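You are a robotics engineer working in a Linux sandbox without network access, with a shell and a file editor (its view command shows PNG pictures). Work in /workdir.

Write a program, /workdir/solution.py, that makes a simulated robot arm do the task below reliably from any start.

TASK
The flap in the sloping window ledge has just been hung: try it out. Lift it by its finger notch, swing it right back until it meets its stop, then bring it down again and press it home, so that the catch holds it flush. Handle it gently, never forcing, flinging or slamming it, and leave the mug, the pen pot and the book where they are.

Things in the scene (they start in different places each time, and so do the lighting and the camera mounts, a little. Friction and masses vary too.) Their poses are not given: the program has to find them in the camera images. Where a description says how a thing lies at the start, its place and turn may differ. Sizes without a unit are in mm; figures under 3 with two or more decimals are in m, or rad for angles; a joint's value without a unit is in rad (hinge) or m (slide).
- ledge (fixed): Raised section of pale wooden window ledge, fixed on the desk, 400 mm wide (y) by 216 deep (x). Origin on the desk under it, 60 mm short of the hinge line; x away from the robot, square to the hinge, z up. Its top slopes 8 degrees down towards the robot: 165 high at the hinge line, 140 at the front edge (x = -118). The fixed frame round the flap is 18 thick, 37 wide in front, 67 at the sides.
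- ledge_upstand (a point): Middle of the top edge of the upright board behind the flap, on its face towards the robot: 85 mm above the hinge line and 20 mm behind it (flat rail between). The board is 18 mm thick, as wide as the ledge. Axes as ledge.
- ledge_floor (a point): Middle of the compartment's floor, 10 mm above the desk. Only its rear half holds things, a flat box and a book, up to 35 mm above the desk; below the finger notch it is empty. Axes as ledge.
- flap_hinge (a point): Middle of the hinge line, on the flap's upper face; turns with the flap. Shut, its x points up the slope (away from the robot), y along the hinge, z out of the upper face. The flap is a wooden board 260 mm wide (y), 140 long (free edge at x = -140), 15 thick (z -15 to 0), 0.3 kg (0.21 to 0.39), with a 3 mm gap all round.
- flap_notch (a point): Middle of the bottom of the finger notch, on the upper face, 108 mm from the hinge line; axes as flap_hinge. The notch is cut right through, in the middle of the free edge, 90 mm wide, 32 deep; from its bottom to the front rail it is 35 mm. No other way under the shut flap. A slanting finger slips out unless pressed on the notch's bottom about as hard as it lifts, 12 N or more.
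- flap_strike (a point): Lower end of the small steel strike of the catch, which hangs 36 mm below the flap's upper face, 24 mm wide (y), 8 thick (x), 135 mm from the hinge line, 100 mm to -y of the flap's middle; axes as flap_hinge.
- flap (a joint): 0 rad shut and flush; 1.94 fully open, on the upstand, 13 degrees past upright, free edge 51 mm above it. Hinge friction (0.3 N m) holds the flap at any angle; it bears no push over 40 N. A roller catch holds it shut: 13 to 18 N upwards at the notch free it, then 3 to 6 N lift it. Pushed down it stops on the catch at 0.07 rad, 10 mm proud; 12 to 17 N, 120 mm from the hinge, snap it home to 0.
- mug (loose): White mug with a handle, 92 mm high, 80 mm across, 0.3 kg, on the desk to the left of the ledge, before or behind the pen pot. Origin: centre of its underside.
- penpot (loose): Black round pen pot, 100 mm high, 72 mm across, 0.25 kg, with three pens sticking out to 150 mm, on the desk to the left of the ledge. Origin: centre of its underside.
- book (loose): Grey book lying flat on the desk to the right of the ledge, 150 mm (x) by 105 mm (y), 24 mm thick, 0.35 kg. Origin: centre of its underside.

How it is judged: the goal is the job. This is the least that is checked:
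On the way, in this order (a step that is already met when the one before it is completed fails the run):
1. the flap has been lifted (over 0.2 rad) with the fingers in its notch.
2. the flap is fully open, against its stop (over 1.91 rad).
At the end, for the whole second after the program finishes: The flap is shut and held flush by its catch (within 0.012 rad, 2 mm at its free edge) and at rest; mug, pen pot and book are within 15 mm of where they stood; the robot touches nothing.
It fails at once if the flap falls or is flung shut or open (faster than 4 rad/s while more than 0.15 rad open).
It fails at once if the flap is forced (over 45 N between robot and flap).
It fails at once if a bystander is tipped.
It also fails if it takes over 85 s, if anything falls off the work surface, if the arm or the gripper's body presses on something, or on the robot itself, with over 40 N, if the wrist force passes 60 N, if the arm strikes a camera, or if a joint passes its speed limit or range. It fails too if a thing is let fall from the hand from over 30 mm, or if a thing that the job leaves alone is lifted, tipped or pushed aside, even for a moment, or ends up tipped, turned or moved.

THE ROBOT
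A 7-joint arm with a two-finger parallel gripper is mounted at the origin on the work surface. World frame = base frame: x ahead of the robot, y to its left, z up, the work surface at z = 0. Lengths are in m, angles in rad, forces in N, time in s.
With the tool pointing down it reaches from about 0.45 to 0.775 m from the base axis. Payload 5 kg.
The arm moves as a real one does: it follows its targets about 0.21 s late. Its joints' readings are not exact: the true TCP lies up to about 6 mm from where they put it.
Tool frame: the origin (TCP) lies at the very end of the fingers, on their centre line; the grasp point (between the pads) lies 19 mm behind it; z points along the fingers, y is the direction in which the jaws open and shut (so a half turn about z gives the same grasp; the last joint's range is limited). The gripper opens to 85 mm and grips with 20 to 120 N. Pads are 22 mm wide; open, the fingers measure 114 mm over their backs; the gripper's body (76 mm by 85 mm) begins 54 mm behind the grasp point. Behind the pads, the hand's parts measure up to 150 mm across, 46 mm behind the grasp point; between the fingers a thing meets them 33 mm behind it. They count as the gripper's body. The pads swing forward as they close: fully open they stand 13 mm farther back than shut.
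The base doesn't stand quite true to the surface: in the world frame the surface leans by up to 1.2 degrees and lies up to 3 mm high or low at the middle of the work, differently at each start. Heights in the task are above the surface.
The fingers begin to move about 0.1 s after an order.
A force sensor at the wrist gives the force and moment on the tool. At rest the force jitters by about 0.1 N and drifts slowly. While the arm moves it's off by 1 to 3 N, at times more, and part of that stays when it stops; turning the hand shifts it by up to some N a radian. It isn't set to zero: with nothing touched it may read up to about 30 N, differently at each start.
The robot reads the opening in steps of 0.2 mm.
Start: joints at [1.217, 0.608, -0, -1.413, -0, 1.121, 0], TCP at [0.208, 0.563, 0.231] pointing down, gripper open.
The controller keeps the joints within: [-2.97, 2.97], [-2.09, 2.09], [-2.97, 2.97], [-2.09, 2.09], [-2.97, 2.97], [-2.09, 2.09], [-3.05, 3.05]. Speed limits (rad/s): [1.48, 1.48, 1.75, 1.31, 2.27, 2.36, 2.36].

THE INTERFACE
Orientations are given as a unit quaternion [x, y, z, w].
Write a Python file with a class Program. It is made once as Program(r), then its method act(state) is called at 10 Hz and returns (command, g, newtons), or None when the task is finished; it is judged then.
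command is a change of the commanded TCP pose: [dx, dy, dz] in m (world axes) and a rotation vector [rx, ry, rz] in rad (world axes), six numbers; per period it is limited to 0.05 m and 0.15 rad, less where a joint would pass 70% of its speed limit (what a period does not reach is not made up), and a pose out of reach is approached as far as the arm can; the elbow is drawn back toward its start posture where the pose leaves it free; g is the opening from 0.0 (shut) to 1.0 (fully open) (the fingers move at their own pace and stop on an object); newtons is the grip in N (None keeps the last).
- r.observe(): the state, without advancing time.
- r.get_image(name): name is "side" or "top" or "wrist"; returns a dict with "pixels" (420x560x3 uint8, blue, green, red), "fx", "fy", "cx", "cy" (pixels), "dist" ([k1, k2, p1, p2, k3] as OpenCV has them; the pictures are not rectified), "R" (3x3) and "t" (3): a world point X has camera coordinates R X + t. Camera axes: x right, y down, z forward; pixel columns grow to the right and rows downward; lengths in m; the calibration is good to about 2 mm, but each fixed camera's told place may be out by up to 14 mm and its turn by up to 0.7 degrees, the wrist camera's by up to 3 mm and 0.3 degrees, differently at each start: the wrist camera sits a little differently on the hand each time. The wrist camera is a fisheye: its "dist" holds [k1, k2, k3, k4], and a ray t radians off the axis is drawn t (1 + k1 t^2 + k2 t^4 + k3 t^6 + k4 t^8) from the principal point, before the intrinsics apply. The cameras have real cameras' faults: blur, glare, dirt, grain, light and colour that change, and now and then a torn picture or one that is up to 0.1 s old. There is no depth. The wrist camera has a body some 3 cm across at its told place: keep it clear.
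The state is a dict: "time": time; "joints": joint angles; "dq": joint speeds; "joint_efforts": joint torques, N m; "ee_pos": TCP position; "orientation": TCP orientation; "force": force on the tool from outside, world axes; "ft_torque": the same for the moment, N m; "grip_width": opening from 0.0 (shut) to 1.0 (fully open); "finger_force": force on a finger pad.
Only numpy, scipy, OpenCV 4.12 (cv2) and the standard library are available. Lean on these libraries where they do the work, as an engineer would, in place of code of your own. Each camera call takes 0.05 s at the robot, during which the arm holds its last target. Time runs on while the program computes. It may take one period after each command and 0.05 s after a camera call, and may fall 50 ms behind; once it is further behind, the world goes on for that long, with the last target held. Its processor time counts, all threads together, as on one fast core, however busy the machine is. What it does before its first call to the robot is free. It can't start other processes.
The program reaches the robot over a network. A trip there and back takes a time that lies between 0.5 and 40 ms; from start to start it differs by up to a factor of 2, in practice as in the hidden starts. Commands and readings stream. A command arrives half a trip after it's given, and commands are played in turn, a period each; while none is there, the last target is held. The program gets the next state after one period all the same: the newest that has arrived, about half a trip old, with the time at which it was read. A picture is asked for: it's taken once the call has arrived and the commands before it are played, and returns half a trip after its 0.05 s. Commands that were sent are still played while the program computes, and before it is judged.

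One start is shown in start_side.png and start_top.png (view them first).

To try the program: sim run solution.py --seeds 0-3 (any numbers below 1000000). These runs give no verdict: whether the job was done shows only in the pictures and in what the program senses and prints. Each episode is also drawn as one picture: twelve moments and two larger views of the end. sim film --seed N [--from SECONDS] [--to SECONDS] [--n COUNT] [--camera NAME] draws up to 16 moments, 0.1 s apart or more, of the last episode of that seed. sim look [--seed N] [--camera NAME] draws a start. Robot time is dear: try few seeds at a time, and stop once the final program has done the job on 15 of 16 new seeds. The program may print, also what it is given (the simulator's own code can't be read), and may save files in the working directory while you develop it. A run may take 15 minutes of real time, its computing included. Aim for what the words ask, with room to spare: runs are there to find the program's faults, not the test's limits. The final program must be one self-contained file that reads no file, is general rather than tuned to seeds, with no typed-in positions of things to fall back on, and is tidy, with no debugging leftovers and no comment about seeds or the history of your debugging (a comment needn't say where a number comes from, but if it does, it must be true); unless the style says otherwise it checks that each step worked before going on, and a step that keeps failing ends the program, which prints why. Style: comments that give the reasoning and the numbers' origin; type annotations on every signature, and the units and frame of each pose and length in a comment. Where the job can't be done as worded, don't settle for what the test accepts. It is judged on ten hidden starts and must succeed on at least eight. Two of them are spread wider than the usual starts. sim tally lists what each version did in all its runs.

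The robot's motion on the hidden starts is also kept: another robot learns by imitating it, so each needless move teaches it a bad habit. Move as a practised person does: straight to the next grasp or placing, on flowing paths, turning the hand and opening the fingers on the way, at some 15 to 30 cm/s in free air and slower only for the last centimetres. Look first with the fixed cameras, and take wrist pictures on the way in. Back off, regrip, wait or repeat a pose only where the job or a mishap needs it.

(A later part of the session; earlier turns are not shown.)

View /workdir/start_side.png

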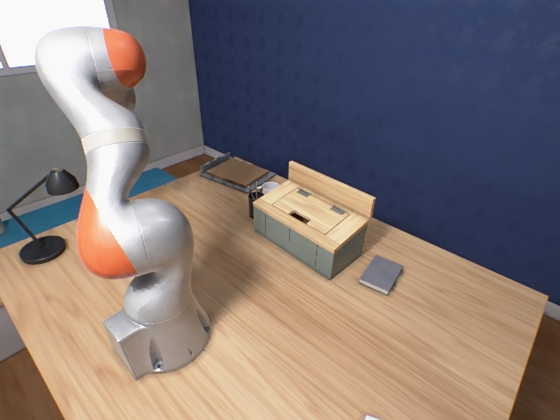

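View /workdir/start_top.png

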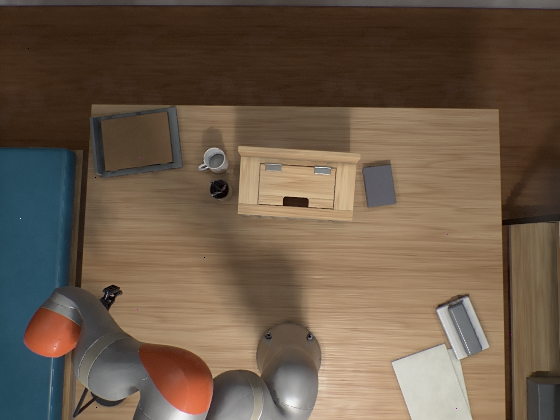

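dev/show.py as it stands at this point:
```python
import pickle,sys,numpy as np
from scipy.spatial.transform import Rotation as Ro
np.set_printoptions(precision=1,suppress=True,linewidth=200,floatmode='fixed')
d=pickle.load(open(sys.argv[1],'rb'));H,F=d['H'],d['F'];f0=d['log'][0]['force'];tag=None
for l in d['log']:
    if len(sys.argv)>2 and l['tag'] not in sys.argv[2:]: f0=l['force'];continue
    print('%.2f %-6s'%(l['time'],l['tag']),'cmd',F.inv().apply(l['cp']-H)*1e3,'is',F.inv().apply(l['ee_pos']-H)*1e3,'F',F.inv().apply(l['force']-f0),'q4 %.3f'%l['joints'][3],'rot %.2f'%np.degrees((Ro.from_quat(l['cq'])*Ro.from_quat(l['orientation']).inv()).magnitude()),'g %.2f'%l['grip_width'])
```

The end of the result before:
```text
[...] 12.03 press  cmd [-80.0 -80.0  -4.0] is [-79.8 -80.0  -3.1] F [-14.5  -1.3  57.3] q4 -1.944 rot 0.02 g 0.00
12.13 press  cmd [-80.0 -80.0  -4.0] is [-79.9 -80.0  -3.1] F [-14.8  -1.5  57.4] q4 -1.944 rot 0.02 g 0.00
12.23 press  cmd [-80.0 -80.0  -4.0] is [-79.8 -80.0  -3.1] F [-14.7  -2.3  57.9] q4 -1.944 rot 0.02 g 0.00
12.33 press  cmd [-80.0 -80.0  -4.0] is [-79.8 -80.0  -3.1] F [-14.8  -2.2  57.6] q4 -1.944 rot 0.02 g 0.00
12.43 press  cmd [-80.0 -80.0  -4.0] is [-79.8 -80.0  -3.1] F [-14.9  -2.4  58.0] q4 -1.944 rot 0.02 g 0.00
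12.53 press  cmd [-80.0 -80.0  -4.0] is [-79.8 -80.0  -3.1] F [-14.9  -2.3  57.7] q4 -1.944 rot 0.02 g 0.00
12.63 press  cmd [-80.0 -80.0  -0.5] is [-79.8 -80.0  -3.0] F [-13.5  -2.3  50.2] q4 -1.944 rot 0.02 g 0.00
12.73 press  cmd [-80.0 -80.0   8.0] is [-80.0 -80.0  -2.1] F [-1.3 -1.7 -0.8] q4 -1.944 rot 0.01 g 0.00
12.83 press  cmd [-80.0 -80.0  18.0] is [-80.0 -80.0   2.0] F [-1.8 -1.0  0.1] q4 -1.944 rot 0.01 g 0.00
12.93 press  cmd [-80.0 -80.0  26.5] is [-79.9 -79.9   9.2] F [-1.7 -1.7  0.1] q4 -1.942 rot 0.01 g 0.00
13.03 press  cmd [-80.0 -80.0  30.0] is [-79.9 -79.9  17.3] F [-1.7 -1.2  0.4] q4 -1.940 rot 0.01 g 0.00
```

```bash
cd /workdir; cat > dev/m2.py <<'E'
import pickle,glob,cv2,numpy as np
rows=[]
for f in sorted(glob.glob('data/e1*')):
    d=pickle.load(open(f,'rb'))
    rows.append(np.hstack([d['pics'][i][0]['pixels'] for i in (1,5,6)]))
    for im,st in d['pics'][:6]:
        from scipy.spatial.transform import Rotation as Ro
        print(im.keys(),Ro.from_quat(st['orientation']).inv().apply(-im['R'].T@im['t']-st['ee_pos']))
cv2.imwrite('pics/m.png',np.vstack(rows))
E
python3 dev/m2.py;  python3 dev/show.py $(ls data/e1*|tail -1) press | tail -22
```

View /workdir/pics/m.png

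View /workdir/pics/film_18_2.png

```text
dict_keys(['pixels', 'fx', 'fy', 'cx', 'cy', 'dist', 'R', 't']) [ 0.07366584 -0.00723331 -0.14287895]
dict_keys(['pixels', 'fx', 'fy', 'cx', 'cy', 'dist', 'R', 't']) [ 0.07381283 -0.00785376 -0.14280982]
dict_keys(['pixels', 'fx', 'fy', 'cx', 'cy', 'dist', 'R', 't']) [ 0.07377524 -0.0083832  -0.14283497]
dict_keys(['pixels', 'fx', 'fy', 'cx', 'cy', 'dist', 'R', 't']) [ 0.07357912 -0.00886629 -0.14293784]
dict_keys(['pixels', 'fx', 'fy', 'cx', 'cy', 'dist', 'R', 't']) [ 0.0733805  -0.0092961  -0.14309819]
dict_keys(['pixels', 'fx', 'fy', 'cx', 'cy', 'dist', 'R', 't']) [ 0.07322015 -0.00959507 -0.14337255]
dict_keys(['pixels', 'fx', 'fy', 'cx', 'cy', 'dist', 'R', 't']) [ 0.07218216 -0.0040892  -0.14261358]
dict_keys(['pixels', 'fx', 'fy', 'cx', 'cy', 'dist', 'R', 't']) [ 0.07285191 -0.00531388 -0.14244073]
dict_keys(['pixels', 'fx', 'fy', 'cx', 'cy', 'dist', 'R', 't']) [ 0.07316595 -0.00645177 -0.14240929]
dict_keys(['pixels', 'fx', 'fy', 'cx', 'cy', 'dist', 'R', 't']) [ 0.0732362  -0.00768394 -0.14259889]
dict_keys(['pixels', 'fx', 'fy', 'cx', 'cy', 'dist', 'R', 't']) [ 0.07319417 -0.00867827 -0.14284136]
dict_keys(['pixels', 'fx', 'fy', 'cx', 'cy', 'dist', 'R', 't']) [ 0.07320121 -0.00957796 -0.14340929]
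11.56 press  cmd [-80.0 -80.0  -4.0] is [-80.0 -80.0  -2.9] F [-0.1  0.2 -0.3] q4 -1.648 rot 0.00 g 0.00
11.66 press  cmd [-80.0 -80.0  -4.5] is [-80.0 -80.0  -3.4] F [0.0 0.2 0.1] q4 -1.648 rot 0.01 g 0.00
11.76 press  cmd [-80.0 -80.0  -5.0] is [-80.0 -80.0  -3.9] F [-0.1  0.2 -0.2] q4 -1.648 rot 0.00 g 0.00
11.86 press  cmd [-80.0 -80.0  -5.5] is [-80.0 -80.0  -4.4] F [-0.0  0.1 -0.4] q4 -1.648 rot 0.00 g 0.00
11.96 press  cmd [-80.0 -80.0  -6.0] is [-80.0 -80.0  -4.9] F [ 0.1  0.5 -0.3] q4 -1.648 rot 0.00 g 0.00
12.06 press  cmd [-80.0 -80.0  -6.5] is [-80.0 -80.0  -5.4] F [-0.0  0.2  0.4] q4 -1.648 rot 0.00 g 0.00
12.16 press  cmd [-80.0 -80.0  -7.0] is [-79.9 -80.1  -5.7] F [-2.5  2.3 13.1] q4 -1.648 rot 0.01 g -0.00
12.26 press  cmd [-80.0 -80.0  -7.0] is [-79.9 -80.1  -6.0] F [-4.5  4.5 24.9] q4 -1.648 rot 0.01 g 0.00
12.36 press  cmd [-80.0 -80.0  -7.0] is [-79.9 -80.1  -6.1] F [-5.9  5.8 31.4] q4 -1.648 rot 0.00 g 0.00
12.46 press  cmd [-80.0 -80.0  -7.0] is [-79.9 -80.1  -6.1] F [-6.7  6.1 33.6] q4 -1.648 rot 0.01 g 0.00
12.56 press  cmd [-80.0 -80.0  -7.0] is [-79.9 -80.1  -6.1] F [-7.1  6.5 35.3] q4 -1.648 rot 0.01 g 0.00
12.66 press  cmd [-80.0 -80.0  -7.0] is [-79.9 -80.1  -6.2] F [-7.1  6.7 35.5] q4 -1.648 rot 0.01 g 0.00
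12.76 press  cmd [-80.0 -80.0  -7.0] is [-79.9 -80.1  -6.2] F [-7.4  6.9 35.9] q4 -1.648 rot 0.01 g 0.00
12.86 press  cmd [-80.0 -80.0  -7.0] is [-79.9 -80.1  -6.2] F [-7.2  6.7 35.8] q4 -1.648 rot 0.01 g 0.00
12.96 press  cmd [-80.0 -80.0  -7.0] is [-79.9 -80.1  -6.1] F [-7.2  6.9 36.0] q4 -1.648 rot 0.01 g 0.00
13.06 press  cmd [-80.0 -80.0  -7.0] is [-79.8 -80.1  -6.1] F [-7.3  6.8 35.8] q4 -1.648 rot 0.01 g 0.00
13.16 press  cmd [-80.0 -80.0  -7.0] is [-79.9 -80.1  -6.1] F [-7.4  6.9 36.0] q4 -1.648 rot 0.01 g 0.00
13.26 press  cmd [-80.0 -80.0  -3.2] is [-79.9 -80.1  -6.1] F [-6.9  6.3 31.9] q4 -1.648 rot 0.00 g 0.00
13.36 press  cmd [-80.0 -80.0   6.0] is [-80.0 -80.0  -5.2] F [ 0.2  0.2 -1.0] q4 -1.648 rot 0.00 g 0.00
13.46 press  cmd [-80.0 -80.0  17.0] is [-80.0 -79.9  -1.0] F [ 0.6  0.1 -0.6] q4 -1.647 rot 0.01 g 0.00
13.56 press  cmd [-80.0 -80.0  26.2] is [-80.0 -80.0   6.6] F [-0.5  0.0 -1.3] q4 -1.645 rot 0.01 g 0.00
13.66 press  cmd [-80.0 -80.0  30.0] is [-79.9 -80.1  15.5] F [0.3 0.2 0.7] q4 -1.643 rot 0.00 g 0.00
```

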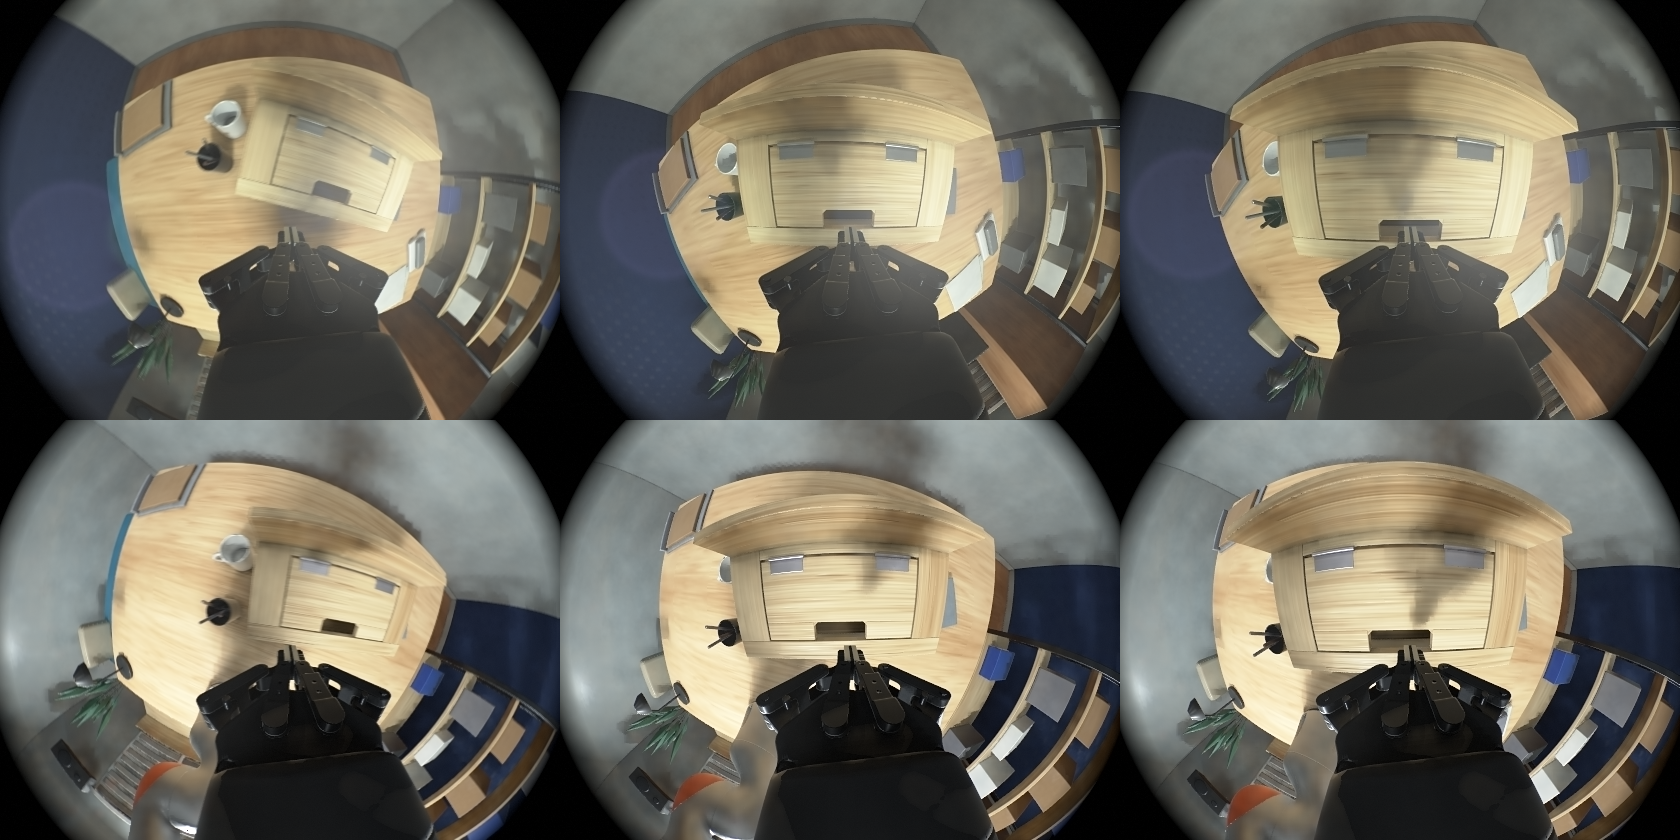

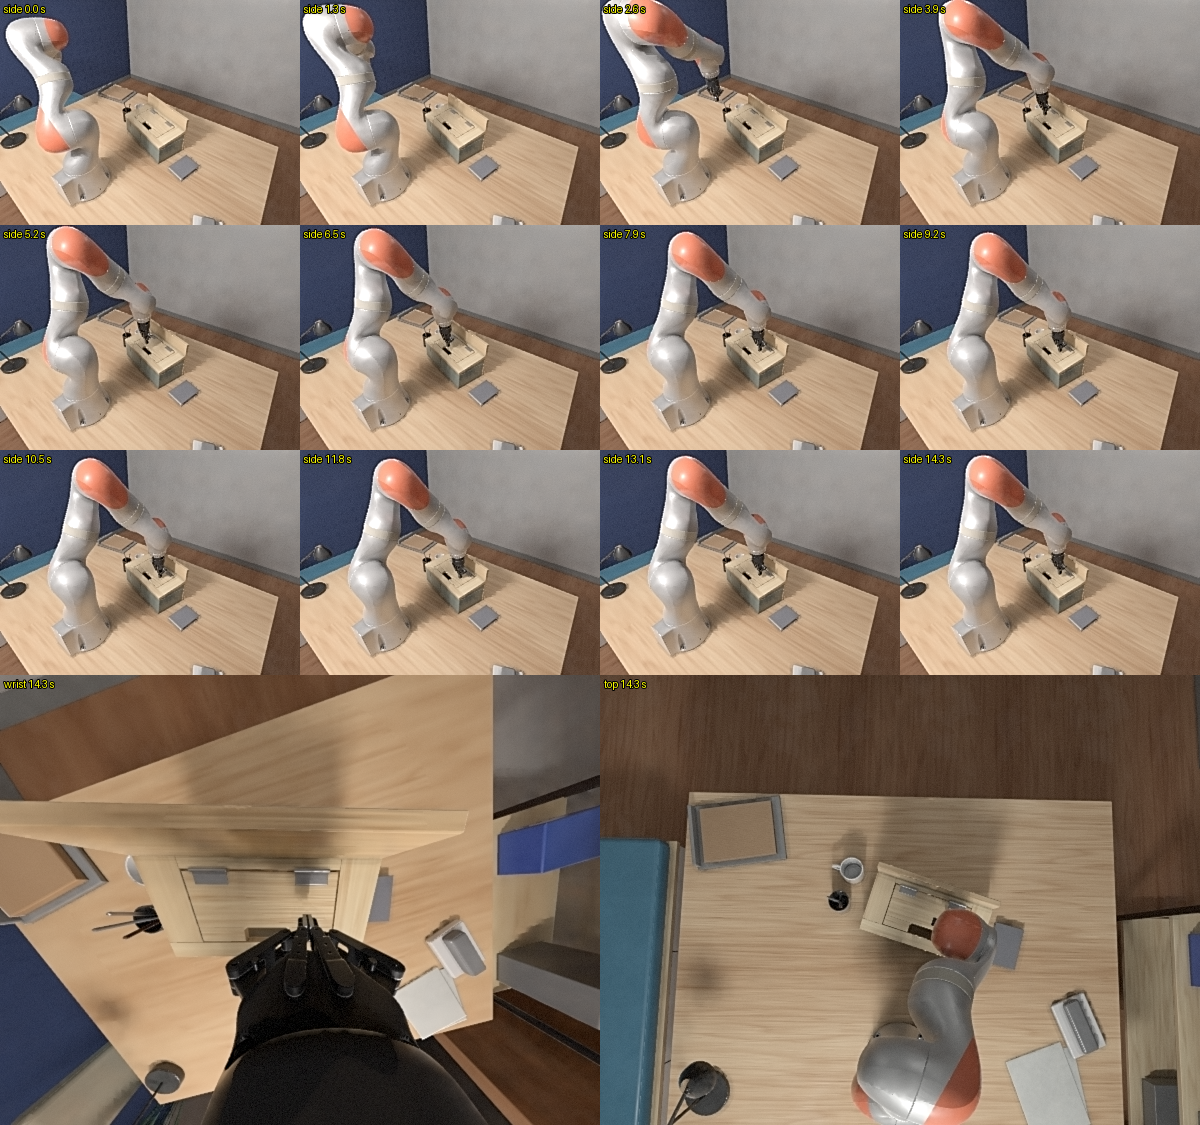

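```bash
cd /workdir; cat > dev/m3.py <<'E'
import pickle,glob,cv2,numpy as np
def fp(im,P):
    X=P.reshape(-1,3)@im['R'].T+im['t'];r=np.hypot(X[:,0],X[:,1]);t=np.arctan2(r,X[:,2]);k=im['dist']
    s=t*(1+k[0]*t**2+k[1]*t**4+k[2]*t**6+k[3]*t**8)/r
    return np.stack([X[:,0]*s*im['fx']+im['cx'],X[:,1]*s*im['fy']+im['cy']],-1).reshape(P.shape[:-1]+(2,))
rows=[]
for f in sorted(glob.glob('data/e1*')):
    d=pickle.load(open(f,'rb'))
    a,bb=np.meshgrid(np.arange(.04,-.2,-.0005),np.arange(.22,-.22,-.0005),indexing='ij')
    P=np.stack([a,bb,0*a],-1)@d['F'].as_matrix().T+d['H']
    rows.append(np.vstack([cv2.remap(d['pics'][i][0]['pixels'],fp(d['pics'][i][0],P).astype('f4'),None,cv2.INTER_CUBIC) for i in (2,5,6)]))
cv2.imwrite('pics/m.png',np.hstack(rows))
E
python3 dev/m3.py
```

View /workdir/pics/m.png

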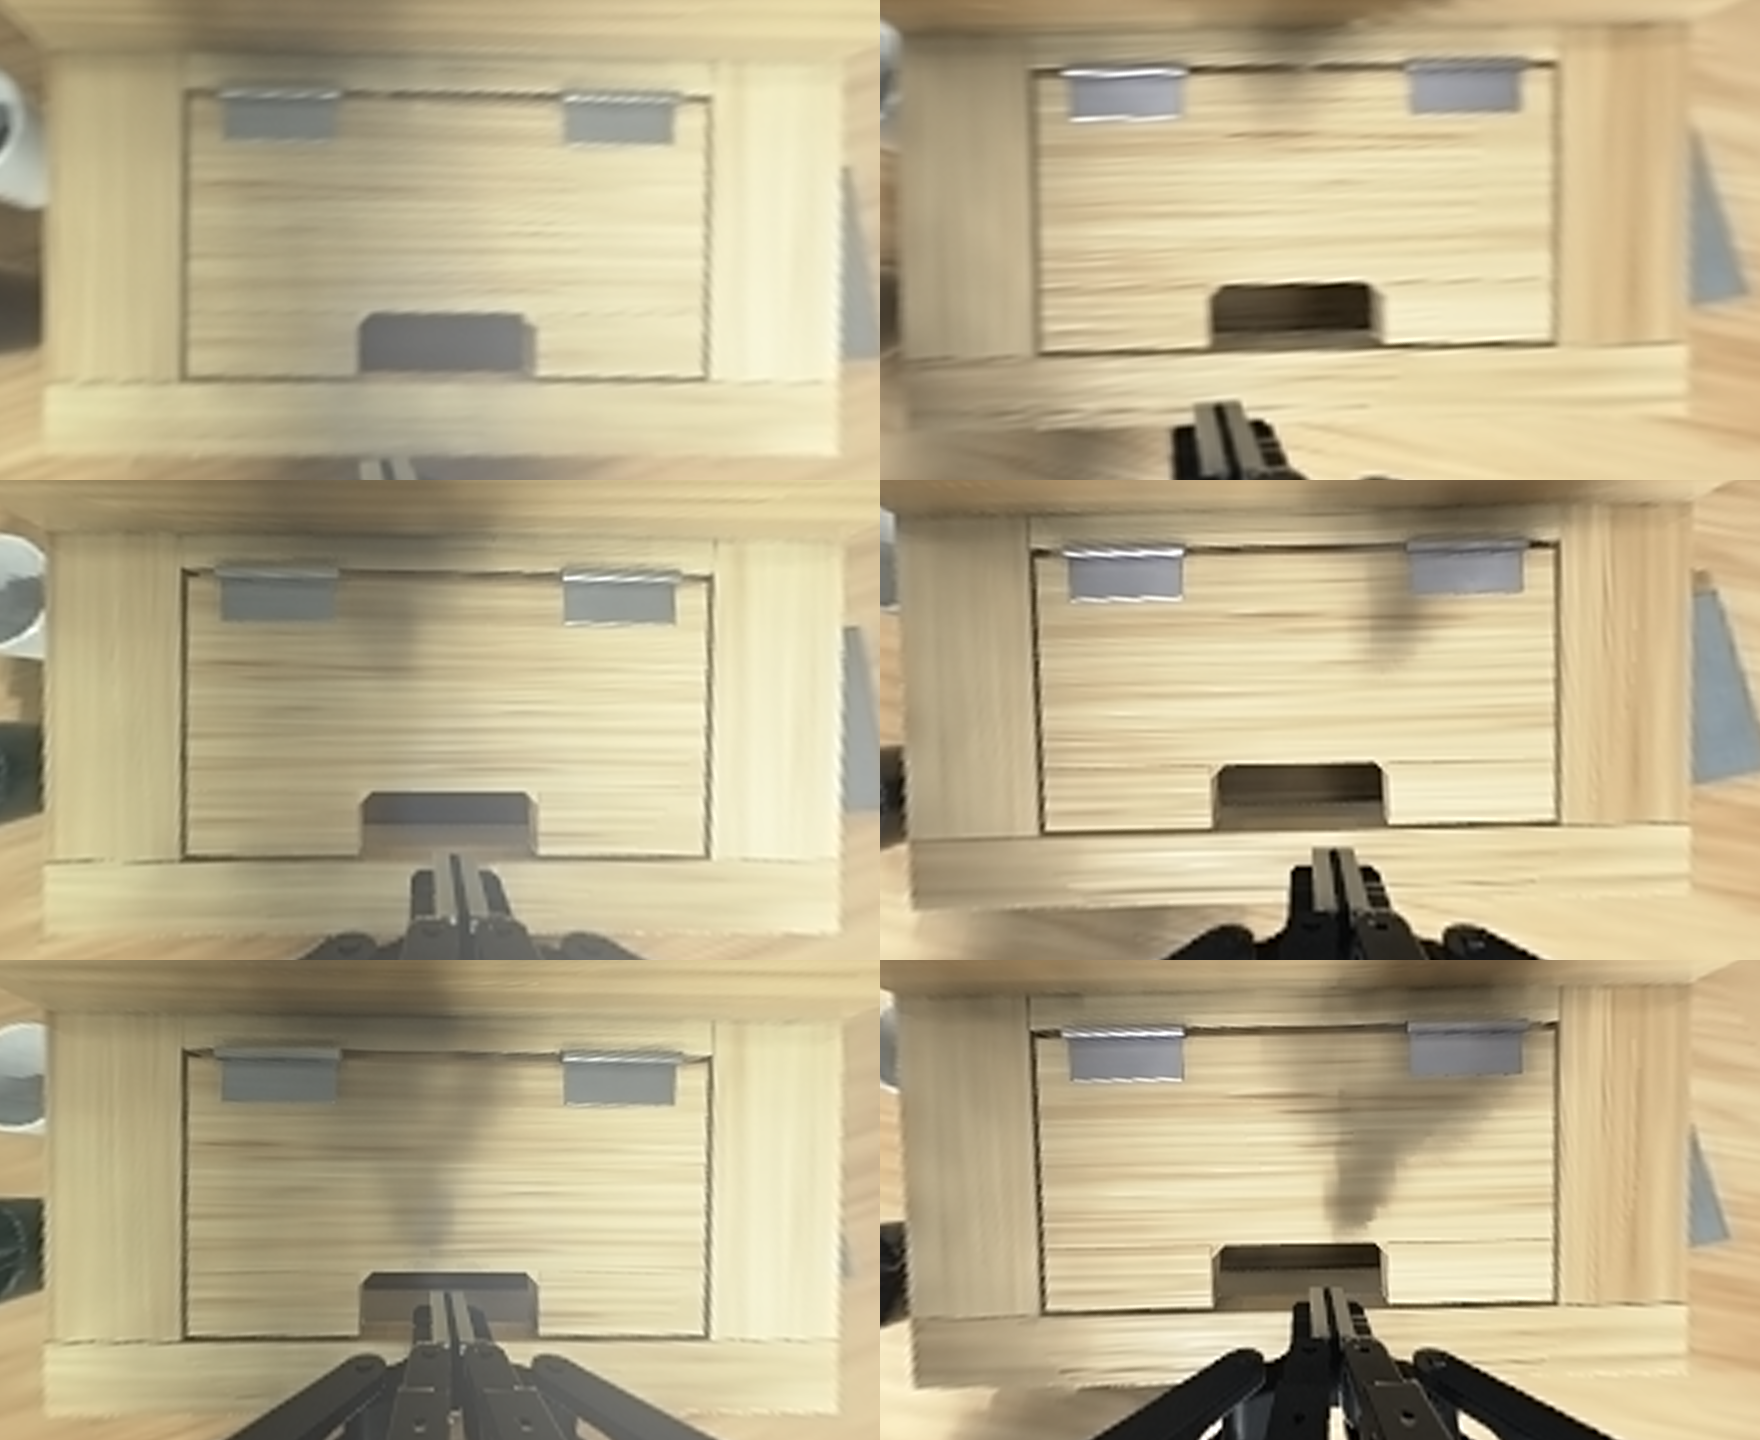

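```bash
cd /workdir; cat > dev/fit.py <<'E'
from scipy.optimize import least_squares
from scipy.ndimage import gaussian_filter1d
def fp(im,P):
    X=P.reshape(-1,3)@im['R'].T+im['t'];r=np.hypot(X[:,0],X[:,1]);t=np.arctan2(r,X[:,2]);k=im['dist']
    s=t*(1+k[0]*t**2+k[1]*t**4+k[2]*t**6+k[3]*t**8)/r
    return np.stack([X[:,0]*s*im['fx']+im['cx'],X[:,1]*s*im['fy']+im['cy']],-1).reshape(P.shape[:-1]+(2,))
def marks():
    m=[]
    for s in(-1,1):
        m+=[(x,s*.1315,0,s,0) for x in np.arange(-.13,-.01,.016)]
        m+=[(-.1415,s*y,1,0,0) for y in np.arange(.058,.125,.016)]
        m+=[(.0015,s*y,1,0,0) for y in (.008,.024,.040)]
        m+=[(-.108,s*y,1,0,1) for y in (.006,.018,.030)]
    m=np.array(m);z=np.zeros(len(m))
    return np.c_[m[:,:2],z],np.c_[m[:,2:4],z],m[:,4]>0
MP,MN,MS=marks()
T0=templ(0)
def fit(im,H,F,verbose=False):
    g=np.log(im['pixels'][...,1:].astype('f4').mean(2)+10)
    def samp(P): return cv2.remap(g,fp(im,P@F.as_matrix().T+H).astype('f4'),None,cv2.INTER_CUBIC,borderMode=cv2.BORDER_REPLICATE)
    a=np.arange(-65,66)*c
    t=T0[25:-25,5:-5]
    P=np.stack(np.broadcast_arrays(a[15:-15,None]-.07,a[None],0.),-1)
    P=np.stack(np.broadcast_arrays(a[25:-25,None]-.07,a[None,5:-5],0.),-1)
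    m=cv2.matchTemplate(hp(samp(P)),t,cv2.TM_CCOEFF_NORMED);_,v,_,l=cv2.minMaxLoc(m)
    H=H+F.apply([(l[1]-10)*c,(l[0]-10)*c,0]);F0=F;H0=H
    for reach in(.008,.005,.003):
        o=np.arange(-reach-.006,reach+.00601,.00025);al=np.linspace(-.006,.006,7)
        Tn=np.cross(MN,[0,0,1])
        P=MP[:,None,None]+o[None,:,None,None]*MN[:,None,None]+al[None,None,:,None]*Tn[:,None,None]
        pr=samp(P.reshape(len(MP),-1,3)).reshape(P.shape[:3]).mean(2)
        sc=np.where(MS[:,None],gaussian_filter1d(pr,4,order=1),gaussian_filter1d(pr,6,order=2))[:,24:-24];o=o[24:-24]
        k=sc.argmax(1);ok=(k>0)&(k<len(o)-1)
        Q=(MP+o[k][:,None]*MN)@F.as_matrix().T+H
        C=-im['R'].T@im['t'];D=Q-C
        def res(x):
            Fx=F0*Ro.from_rotvec(x[3:]);Hx=H0+x[:3]
            cc=Fx.inv().apply(C-Hx);d=Fx.inv().apply(D);q=cc-d*(cc[2]/d[:,2:])
            return np.r_[((q-MP)*MN).sum(1)[ok]/.0004,x[3:5]/.015]
        r=least_squares(res,np.r_[H-H0,(F0.inv()*F).as_rotvec()],loss='soft_l1',x_scale=[.001]*3+[.01]*3,max_nfev=12)
        H=H0+r.x[:3];F=F0*Ro.from_rotvec(r.x[3:])
    e=np.full(len(MP),9.);e[ok]=r.fun[:-2]*.4
    if verbose: print('   ncc %.2f'%v,'front %.2f rear %.2f notch %.2f side %.2f'%tuple(np.median(e[q]) for q in (MP[:,0]<-.14,MP[:,0]>0,MS,MN[:,1]!=0)),end=' ')
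    return H,F,np.mean(abs(e)<.8)
E
cat > dev/t_fit.py <<'E'
exec(open('dev/base.py').read());exec(open('dev/fit.py').read())
import glob,time,sys
np.set_printoptions(precision=2,suppress=True,linewidth=200,floatmode='fixed')
for f in sorted(glob.glob('data/e1*')):
    d=pickle.load(open(f,'rb'));print(f)
    for im,st in d['pics']:
        if len(im['dist'])!=4: continue
        t=time.process_time();H,F,q=fit(im,d['H'],d['F'],True);t=time.process_time()-t
        print(d['F'].inv().apply(H+F.apply([-.108,0,0])-d['H'])*1e3,np.degrees((d['F'].inv()*F).as_rotvec()),'q %.2f'%q,'z at probe %.2f'%(1e3*d['F'].inv().apply(H+F.apply([-.08,-.08,0])-d['H'])[2]),'%.3fs'%t)
E
python3 dev/t_fit.py
```

```text
data/e1_791bdf.pkl
   ncc 0.77 front 0.21 rear 0.19 notch -1.29 side -0.04 [-118.41   -5.74   -3.69] [ 1.11 -0.49 -0.47] q 0.79 z at probe -5.02 0.073s
   ncc 0.76 front 0.01 rear -0.11 notch 0.13 side 0.01 [-117.27   -3.79   -2.22] [ 0.51 -0.40 -0.45] q 0.97 z at probe -2.75 0.056s
   ncc 0.77 front 0.03 rear -0.24 notch 0.14 side 0.03 [-116.63   -3.54   -1.32] [ 0.47 -0.35 -0.30] q 1.00 z at probe -1.81 0.045s
   ncc 0.76 front 0.00 rear -0.26 notch 0.26 side 0.15 [-116.37   -3.78   -1.06] [ 0.58 -0.33 -0.31] q 1.00 z at probe -1.72 0.042s
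   ncc 0.67 front 0.04 rear -0.52 notch 0.23 side 0.20 [-116.12   -3.91   -0.73] [ 0.78 -0.51 -0.30] q 1.00 z at probe -1.58 0.045s
   ncc 0.61 front 0.09 rear -0.29 notch 0.08 side 0.02 [-116.00   -3.92   -0.56] [ 0.76 -0.43 -0.30] q 0.97 z at probe -1.42 0.044s
   ncc 0.51 front 0.01 rear -0.20 notch 0.10 side 0.04 [-116.25   -4.32   -0.71] [ 0.81 -0.41 -0.40] q 1.00 z at probe -1.65 0.042s
   ncc 0.38 front 0.11 rear -0.49 notch 0.33 side 0.15 [-116.72   -5.73   -2.47] [ 1.86 -1.01 -1.08] q 0.87 z at probe -4.60 0.045s
data/e1_bc5f84.pkl
   ncc 0.69 front 0.27 rear 0.13 notch -0.48 side 0.02 [-103.94   13.71   -6.44] [-0.74 -1.85  1.48] q 0.95 z at probe -4.47 0.043s
   ncc 0.68 front 0.09 rear -0.15 notch -0.14 side 0.03 [-103.28   12.27   -5.46] [-0.92 -2.10  1.52] q 1.00 z at probe -3.11 0.040s
   ncc 0.69 front 0.01 rear -0.39 notch 0.09 side 0.10 [-102.78   11.35   -4.04] [-0.42 -1.88  1.25] q 0.92 z at probe -2.51 0.042s
   ncc 0.66 front 0.29 rear -0.60 notch 0.16 side 0.21 [-102.60   10.65   -3.69] [ 0.02 -1.77  1.23] q 1.00 z at probe -2.83 0.045s
   ncc 0.66 front 0.19 rear -0.63 notch 0.10 side 0.09 [-102.65   10.38   -3.47] [ 0.25 -1.61  1.10] q 0.97 z at probe -3.01 0.043s
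   ncc 0.62 front 0.17 rear -0.67 notch 0.03 side 0.10 [-102.75   10.63   -3.55] [ 0.09 -1.67  1.09] q 0.97 z at probe -2.84 0.045s
   ncc 0.49 front 0.14 rear -0.59 notch 0.11 side 0.11 [-103.08   10.35   -3.62] [ 0.34 -1.51  1.00] q 1.00 z at probe -3.34 0.044s
   ncc 0.24 front -0.03 rear -0.23 notch 0.32 side 0.01 [-103.32   10.72   -4.23] [ 0.66 -1.77  0.65] q 0.87 z at probe -4.27 0.045s
```

```bash
cd /workdir; cat > dev/e2_body.py <<'E'
class Program(Base):
    name='e2'
    def f(s): return s.F.inv().apply(s.st['force']-s.f0)
    def run(s):
        s.find()
        al=np.radians(2)
        Rr=Ro.from_euler('y',-al)*DOWN
        s.tag='fly'
        yield from s.move(s.W(-.124,0,.04),s.F*Rr,3.3,.09)
        yield from s.wait(3)
        s.H,s.F,q=fit(s.r.get_image('wrist'),s.H,s.F);s.extra.update(H=s.H,F=s.F)
        yield from s.move(s.W(-.1235,0,-.030),s.F*Rr,1.2)
        yield from s.wait(4)
        s.f0=s.st['force'].copy();s.tag='press'
        for i in range(60):
            e=10+s.f()[0]
            if e<1.5:break
            yield s.to(s.p+s.F.apply([min(.0003,e*.00002),0,0]))
        yield from s.wait(3)
        s.tag='slip'
        for i in range(14):
            e=10+s.f()[0]
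            yield s.to(s.p+s.F.apply([e*.00001,0,.0003]))
        s.tag='lift'
        for i in range(45):
            e=min(10+i,26)+s.f()[0]
            yield s.to(s.p+s.F.apply([e*.00001,0,.0003]))
        s.pic()
        s.tag='off'
        yield from s.move(s.p+s.F.apply([-.004,0,0]),s.R,.5)
        yield from s.wait(3)
E
cat dev/base.py dev/fit.py dev/e2_body.py > dev/e2.py; sim run dev/e2.py --seeds 2-3
for f in data/e2*; do python3 dev/show.py $f press slip lift off|cut -c1-110; done
```

```text
seed 2: stopped at 12.80 s: the force at the wrist passed 60 N (12.8 s, 0.06 s of it while the program computed)
  peaks (forces smoothed over 0.04 s; joint_speed as a share of its limit): {'wrist_N': 60.01, 'joint_speed': 0.35}
seed 3: ran (14.31 s)
  peaks (forces smoothed over 0.04 s; joint_speed as a share of its limit): {'wrist_N': 59.24, 'joint_speed': 0.48}
  printed:
    bc5f84
seed 2 drawn, picture: /workdir/pics/film_20_2.png
seed 3 drawn, picture: /workdir/pics/film_20_3.png
2 run
5.42 press  cmd [-123.3    0.0  -30.0] is [-119.2   -0.0  -27.0] F [-0.6  0.5  2.7] q4 -1.945 rot 0.43 g 0.00
5.53 press  cmd [-123.1    0.0  -30.0] is [-119.1    0.0  -27.0] F [-1.9  0.3  4.7] q4 -1.945 rot 0.43 g 0.00
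5.62 press  cmd [-122.9    0.0  -30.0] is [-119.1    0.0  -27.1] F [-3.9  0.3  6.4] q4 -1.944 rot 0.45 g 0.00
5.72 press  cmd [-122.8    0.0  -30.0] is [-119.0    0.0  -27.1] F [-5.8 -0.0  8.4] q4 -1.944 rot 0.46 g 0.00
5.83 press  cmd [-122.7    0.0  -30.0] is [-119.0    0.1  -27.1] F [-7.5  0.6  9.5] q4 -1.944 rot 0.48 g 0.00
5.92 press  cmd [-122.7    0.0  -30.0] is [-119.0    0.1  -27.1] F [-9.0  0.3 10.4] q4 -1.944 rot 0.49 g 0.00
6.03 press  cmd [-122.7    0.0  -30.0] is [-118.9    0.1  -27.1] F [-9.7  0.3 11.5] q4 -1.943 rot 0.49 g 0.00
6.12 press  cmd [-122.7    0.0  -30.0] is [-118.9    0.1  -27.1] F [-10.0   0.5  11.6] q4 -1.943 rot 0.50 g 0.
6.22 press  cmd [-122.7    0.0  -30.0] is [-119.0    0.1  -27.1] F [-10.2   0.6  11.7] q4 -1.943 rot 0.50 g 0.
6.33 slip   cmd [-122.7    0.0  -29.7] is [-118.9    0.1  -27.1] F [-10.1   0.6  11.5] q4 -1.943 rot 0.50 g 0.
6.42 slip   cmd [-122.7    0.0  -29.4] is [-119.0    0.1  -27.0] F [-9.0 -0.1  6.3] q4 -1.943 rot 0.50 g 0.00
6.53 slip   cmd [-122.7    0.0  -29.1] is [-119.0    0.1  -26.9] F [-7.3 -1.2 -1.8] q4 -1.943 rot 0.51 g 0.00
6.62 slip   cmd [-122.7    0.0  -28.8] is [-119.0    0.1  -26.8] F [ -5.3  -2.4 -10.6] q4 -1.943 rot 0.51 g 0.
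6.72 slip   cmd [-122.6    0.0  -28.5] is [-119.0    0.2  -26.6] F [ -3.3  -3.5 -19.1] q4 -1.944 rot 0.51 g 0.
6.83 slip   cmd [-122.5    0.0  -28.2] is [-119.0    0.2  -26.5] F [ -2.3  -4.6 -27.7] q4 -1.944 rot 0.52 g 0.
6.92 slip   cmd [-122.5    0.0  -27.9] is [-119.0    0.3  -26.3] F [ -0.8  -6.0 -36.4] q4 -1.944 rot 0.52 g 0.
7.03 slip   cmd [-122.4    0.0  -27.6] is [-119.0    0.3  -26.2] F [  0.2  -7.4 -45.0] q4 -1.944 rot 0.53 g 0.
7.12 slip   cmd [-122.3    0.0  -27.3] is [-119.0    0.3  -26.0] F [  0.2  -8.1 -47.2] q4 -1.943 rot 0.54 g 0.
7.22 slip   cmd [-122.2    0.0  -27.0] is [-119.0    0.3  -25.7] F [ -0.6  -8.1 -46.3] q4 -1.943 rot 0.55 g 0.
7.33 slip   cmd [-122.1    0.0  -26.7] is [-119.0    0.3  -25.4] F [ -1.9  -8.6 -46.1] q4 -1.943 rot 0.56 g 0.
7.42 slip   cmd [-122.0    0.0  -26.4] is [-119.0    0.3  -25.1] F [ -3.5  -8.3 -45.2] q4 -1.943 rot 0.57 g 0.
7.53 slip   cmd [-121.9    0.0  -26.1] is [-119.0    0.4  -24.8] F [ -4.7  -8.4 -45.0] q4 -1.943 rot 0.59 g 0.
7.62 slip   cmd [-121.9    0.0  -25.8] is [-119.0    0.3  -24.5] F [ -5.8  -8.5 -44.5] q4 -1.943 rot 0.59 g 0.
7.72 lift   cmd [-121.8    0.0  -25.5] is [-119.0    0.4  -24.3] F [ -6.9  -8.6 -43.4] q4 -1.943 rot 0.60 g 0.
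7.83 lift   cmd [-121.8    0.0  -25.2] is [-119.0    0.3  -23.9] F [ -7.4  -8.7 -42.7] q4 -1.943 rot 0.61 g 0.
7.92 lift   cmd [-121.8    0.0  -24.9] is [-119.0    0.4  -23.7] F [ -8.1  -8.8 -42.1] q4 -1.942 rot 0.61 g 0.
8.03 lift   cmd [-121.7    0.0  -24.6] is [-119.0    0.4  -23.4] F [ -8.5  -8.4 -41.3] q4 -1.942 rot 0.62 g 0.
8.12 lift   cmd [-121.6    0.0  -24.3] is [-119.0    0.4  -23.1] F [ -9.1  -8.7 -40.8] q4 -1.942 rot 0.63 g 0.
8.22 lift   cmd [-121.6    0.0  -24.0] is [-119.0    0.4  -22.8] F [-10.2  -8.5 -40.3] q4 -1.942 rot 0.63 g 0.
8.32 lift   cmd [-121.5    0.0  -23.7] is [-119.0    0.4  -22.5] F [-11.0  -8.5 -39.6] q4 -1.942 rot 0.64 g 0.
8.43 lift   cmd [-121.5    0.0  -23.4] is [-119.0    0.4  -22.2] F [-11.6  -8.7 -38.8] q4 -1.942 rot 0.65 g 0.
8.53 lift   cmd [-121.4    0.0  -23.1] is [-118.9    0.4  -21.9] F [-12.4  -8.4 -38.5] q4 -1.942 rot 0.65 g 0.
8.62 lift   cmd [-121.3    0.0  -22.8] is [-119.0    0.5  -21.6] F [-13.4  -8.1 -37.8] q4 -1.942 rot 0.67 g 0.
8.72 lift   cmd [-121.3    0.0  -22.5] is [-119.0    0.5  -21.3] F [-14.2  -8.2 -37.2] q4 -1.942 rot 0.67 g 0.
8.82 lift   cmd [-121.2    0.0  -22.2] is [-119.0    0.4  -21.0] F [-15.4  -8.1 -36.6] q4 -1.942 rot 0.68 g 0.
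8.93 lift   cmd [-121.1    0.0  -21.9] is [-118.9    0.5  -20.7] F [-15.9  -8.2 -36.1] q4 -1.942 rot 0.69 g 0.
9.03 lift   cmd [-121.1    0.0  -21.6] is [-119.0    0.5  -20.4] F [-16.7  -8.0 -35.7] q4 -1.941 rot 0.70 g 0.
9.12 lift   cmd [-121.0    0.0  -21.3] is [-118.9    0.5  -20.1] F [-17.6  -8.3 -35.1] q4 -1.941 rot 0.70 g 0.
9.22 lift   cmd [-120.9    0.0  -21.0] is [-118.9    0.5  -19.8] F [-18.5  -8.2 -34.8] q4 -1.941 rot 0.71 g 0.
9.32 lift   cmd [-120.8    0.0  -20.7] is [-118.9    0.5  -19.5] F [-19.6  -8.2 -34.0] q4 -1.941 rot 0.72 g 0.
9.43 lift   cmd [-120.8    0.0  -20.4] is [-118.9    0.5  -19.2] F [-20.5  -8.2 -33.6] q4 -1.941 rot 0.73 g 0.
9.53 lift   cmd [-120.7    0.0  -20.1] is [-118.9    0.5  -18.9] F [-21.1  -8.6 -33.4] q4 -1.941 rot 0.73 g 0.
9.62 lift   cmd [-120.7    0.0  -19.8] is [-118.9    0.5  -18.7] F [-21.6  -8.3 -33.4] q4 -1.941 rot 0.74 g 0.
9.72 lift   cmd [-120.6    0.0  -19.5] is [-118.9    0.6  -18.4] F [-21.5  -8.8 -36.6] q4 -1.941 rot 0.75 g 0.
9.82 lift   cmd [-120.6    0.0  -19.2] is [-118.9    0.6  -18.1] F [-22.0  -8.8 -36.6] q4 -1.941 rot 0.76 g 0.
9.93 lift   cmd [-120.5    0.0  -18.9] is [-118.9    0.6  -17.8] F [-22.3  -8.9 -36.5] q4 -1.940 rot 0.76 g 0.
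10.03 lift   cmd [-120.5    0.0  -18.6] is [-118.8    0.6  -17.5] F [-22.9  -8.9 -36.3] q4 -1.940 rot 0.77 g 0
10.12 lift   cmd [-120.5    0.0  -18.3] is [-118.9    0.6  -17.3] F [-23.2  -8.9 -36.1] q4 -1.940 rot 0.77 g 0
10.22 lift   cmd [-120.5    0.0  -18.0] is [-118.8    0.6  -16.9] F [-23.4  -8.9 -35.9] q4 -1.940 rot 0.78 g 0
10.32 lift   cmd [-120.4    0.0  -17.7] is [-118.9    0.6  -16.7] F [-24.3  -9.0 -35.9] q4 -1.940 rot 0.78 g 0
10.43 lift   cmd [-120.4    0.0  -17.4] is [-118.8    0.6  -16.4] F [-24.5  -9.2 -35.8] q4 -1.940 rot 0.78 g 0
10.53 lift   cmd [-120.4    0.0  -17.1] is [-118.8    0.6  -16.1] F [-24.7  -8.9 -35.7] q4 -1.940 rot 0.79 g 0
10.62 lift   cmd [-120.4    0.0  -16.8] is [-118.8    0.6  -15.8] F [-24.6  -8.9 -35.9] q4 -1.940 rot 0.79 g 0
10.72 lift   cmd [-120.4    0.0  -16.5] is [-118.8    0.6  -15.5] F [-24.5  -9.0 -35.9] q4 -1.940 rot 0.79 g 0
10.82 lift   cmd [-120.4    0.0  -16.2] is [-118.8    0.6  -15.2] F [-24.9  -8.9 -35.2] q4 -1.940 rot 0.79 g 0
10.93 lift   cmd [-120.3    0.0  -15.9] is [-118.8    0.6  -14.9] F [-25.0  -8.8 -35.1] q4 -1.940 rot 0.79 g 0
11.03 lift   cmd [-120.3    0.0  -15.6] is [-118.8    0.6  -14.6] F [-25.0  -8.8 -35.0] q4 -1.940 rot 0.79 g 0
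11.12 lift   cmd [-120.3    0.0  -15.3] is [-118.8    0.6  -14.3] F [-24.9  -8.6 -35.0] q4 -1.940 rot 0.80 g 0
11.22 lift   cmd [-120.3    0.0  -15.0] is [-118.8    0.6  -14.0] F [-25.1  -8.7 -34.6] q4 -1.940 rot 0.80 g 0
11.32 lift   cmd [-120.3    0.0  -14.7] is [-118.8    0.6  -13.6] F [-25.2  -8.8 -34.9] q4 -1.940 rot 0.80 g 0
11.43 lift   cmd [-120.3    0.0  -14.4] is [-118.8    0.6  -13.4] F [-25.2  -8.6 -34.6] q4 -1.940 rot 0.80 g 0
11.53 lift   cmd [-120.3    0.0  -14.1] is [-118.8    0.6  -13.1] F [-25.1  -8.6 -34.6] q4 -1.940 rot 0.80 g 0
11.62 lift   cmd [-120.3    0.0  -13.8] is [-118.8    0.7  -12.8] F [-25.2  -8.4 -34.5] q4 -1.940 rot 0.81 g 0
11.72 lift   cmd [-120.3    0.0  -13.5] is [-118.7    0.7  -12.4] F [-25.1  -8.5 -34.0] q4 -1.940 rot 0.80 g 0
11.82 lift   cmd [-120.3    0.0  -13.2] is [-118.8    0.6  -12.2] F [-25.1  -8.4 -34.2] q4 -1.940 rot 0.81 g 0
11.93 lift   cmd [-120.3    0.0  -12.9] is [-118.7    0.6  -11.8] F [-25.0  -8.3 -34.0] q4 -1.939 rot 0.80 g 0
12.03 lift   cmd [-120.2    0.0  -12.6] is [-118.7    0.7  -11.6] F [-25.2  -8.3 -33.8] q4 -1.939 rot 0.80 g 0
12.12 lift   cmd [-120.2    0.0  -12.3] is [-118.7    0.6  -11.2] F [-25.1  -8.2 -33.6] q4 -1.939 rot 0.80 g 0
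12.29 off    cmd [-120.6    0.0  -12.3] is [-118.7    0.7  -10.8] F [-24.7  -8.1 -33.4] q4 -1.939 rot 0.81 g 0
12.39 off    cmd [-121.6    0.0  -12.3] is [-118.7    0.6  -10.6] F [-22.3  -7.9 -33.4] q4 -1.940 rot 0.78 g 0
12.49 off    cmd [-122.8    0.0  -12.3] is [-118.9    0.6  -10.5] F [-16.3  -6.9 -33.6] q4 -1.941 rot 0.75 g 0
12.59 off    cmd [-123.8    0.0  -12.3] is [-119.1    0.6  -10.4] F [ -8.0  -4.9 -34.2] q4 -1.942 rot 0.67 g 0
12.69 off    cmd [-124.2    0.0  -12.3] is [-119.4    0.5  -10.2] F [  1.1  -3.3 -34.1] q4 -1.944 rot 0.59 g 0
12.79 off    cmd [-124.2    0.0  -12.3] is [-119.6    0.5  -10.1] F [  7.6  -2.4 -34.0] q4 -1.945 rot 0.52 g 0
12.89 off    cmd [-124.2    0.0  -12.3] is [-119.7    0.5  -10.0] F [ 10.7  -1.9 -34.5] q4 -1.946 rot 0.48 g 0
12.99 off    cmd [-124.2    0.0  -12.3] is [-119.7    0.5  -10.0] F [ 12.1  -1.4 -34.5] q4 -1.946 rot 0.46 g 0
```

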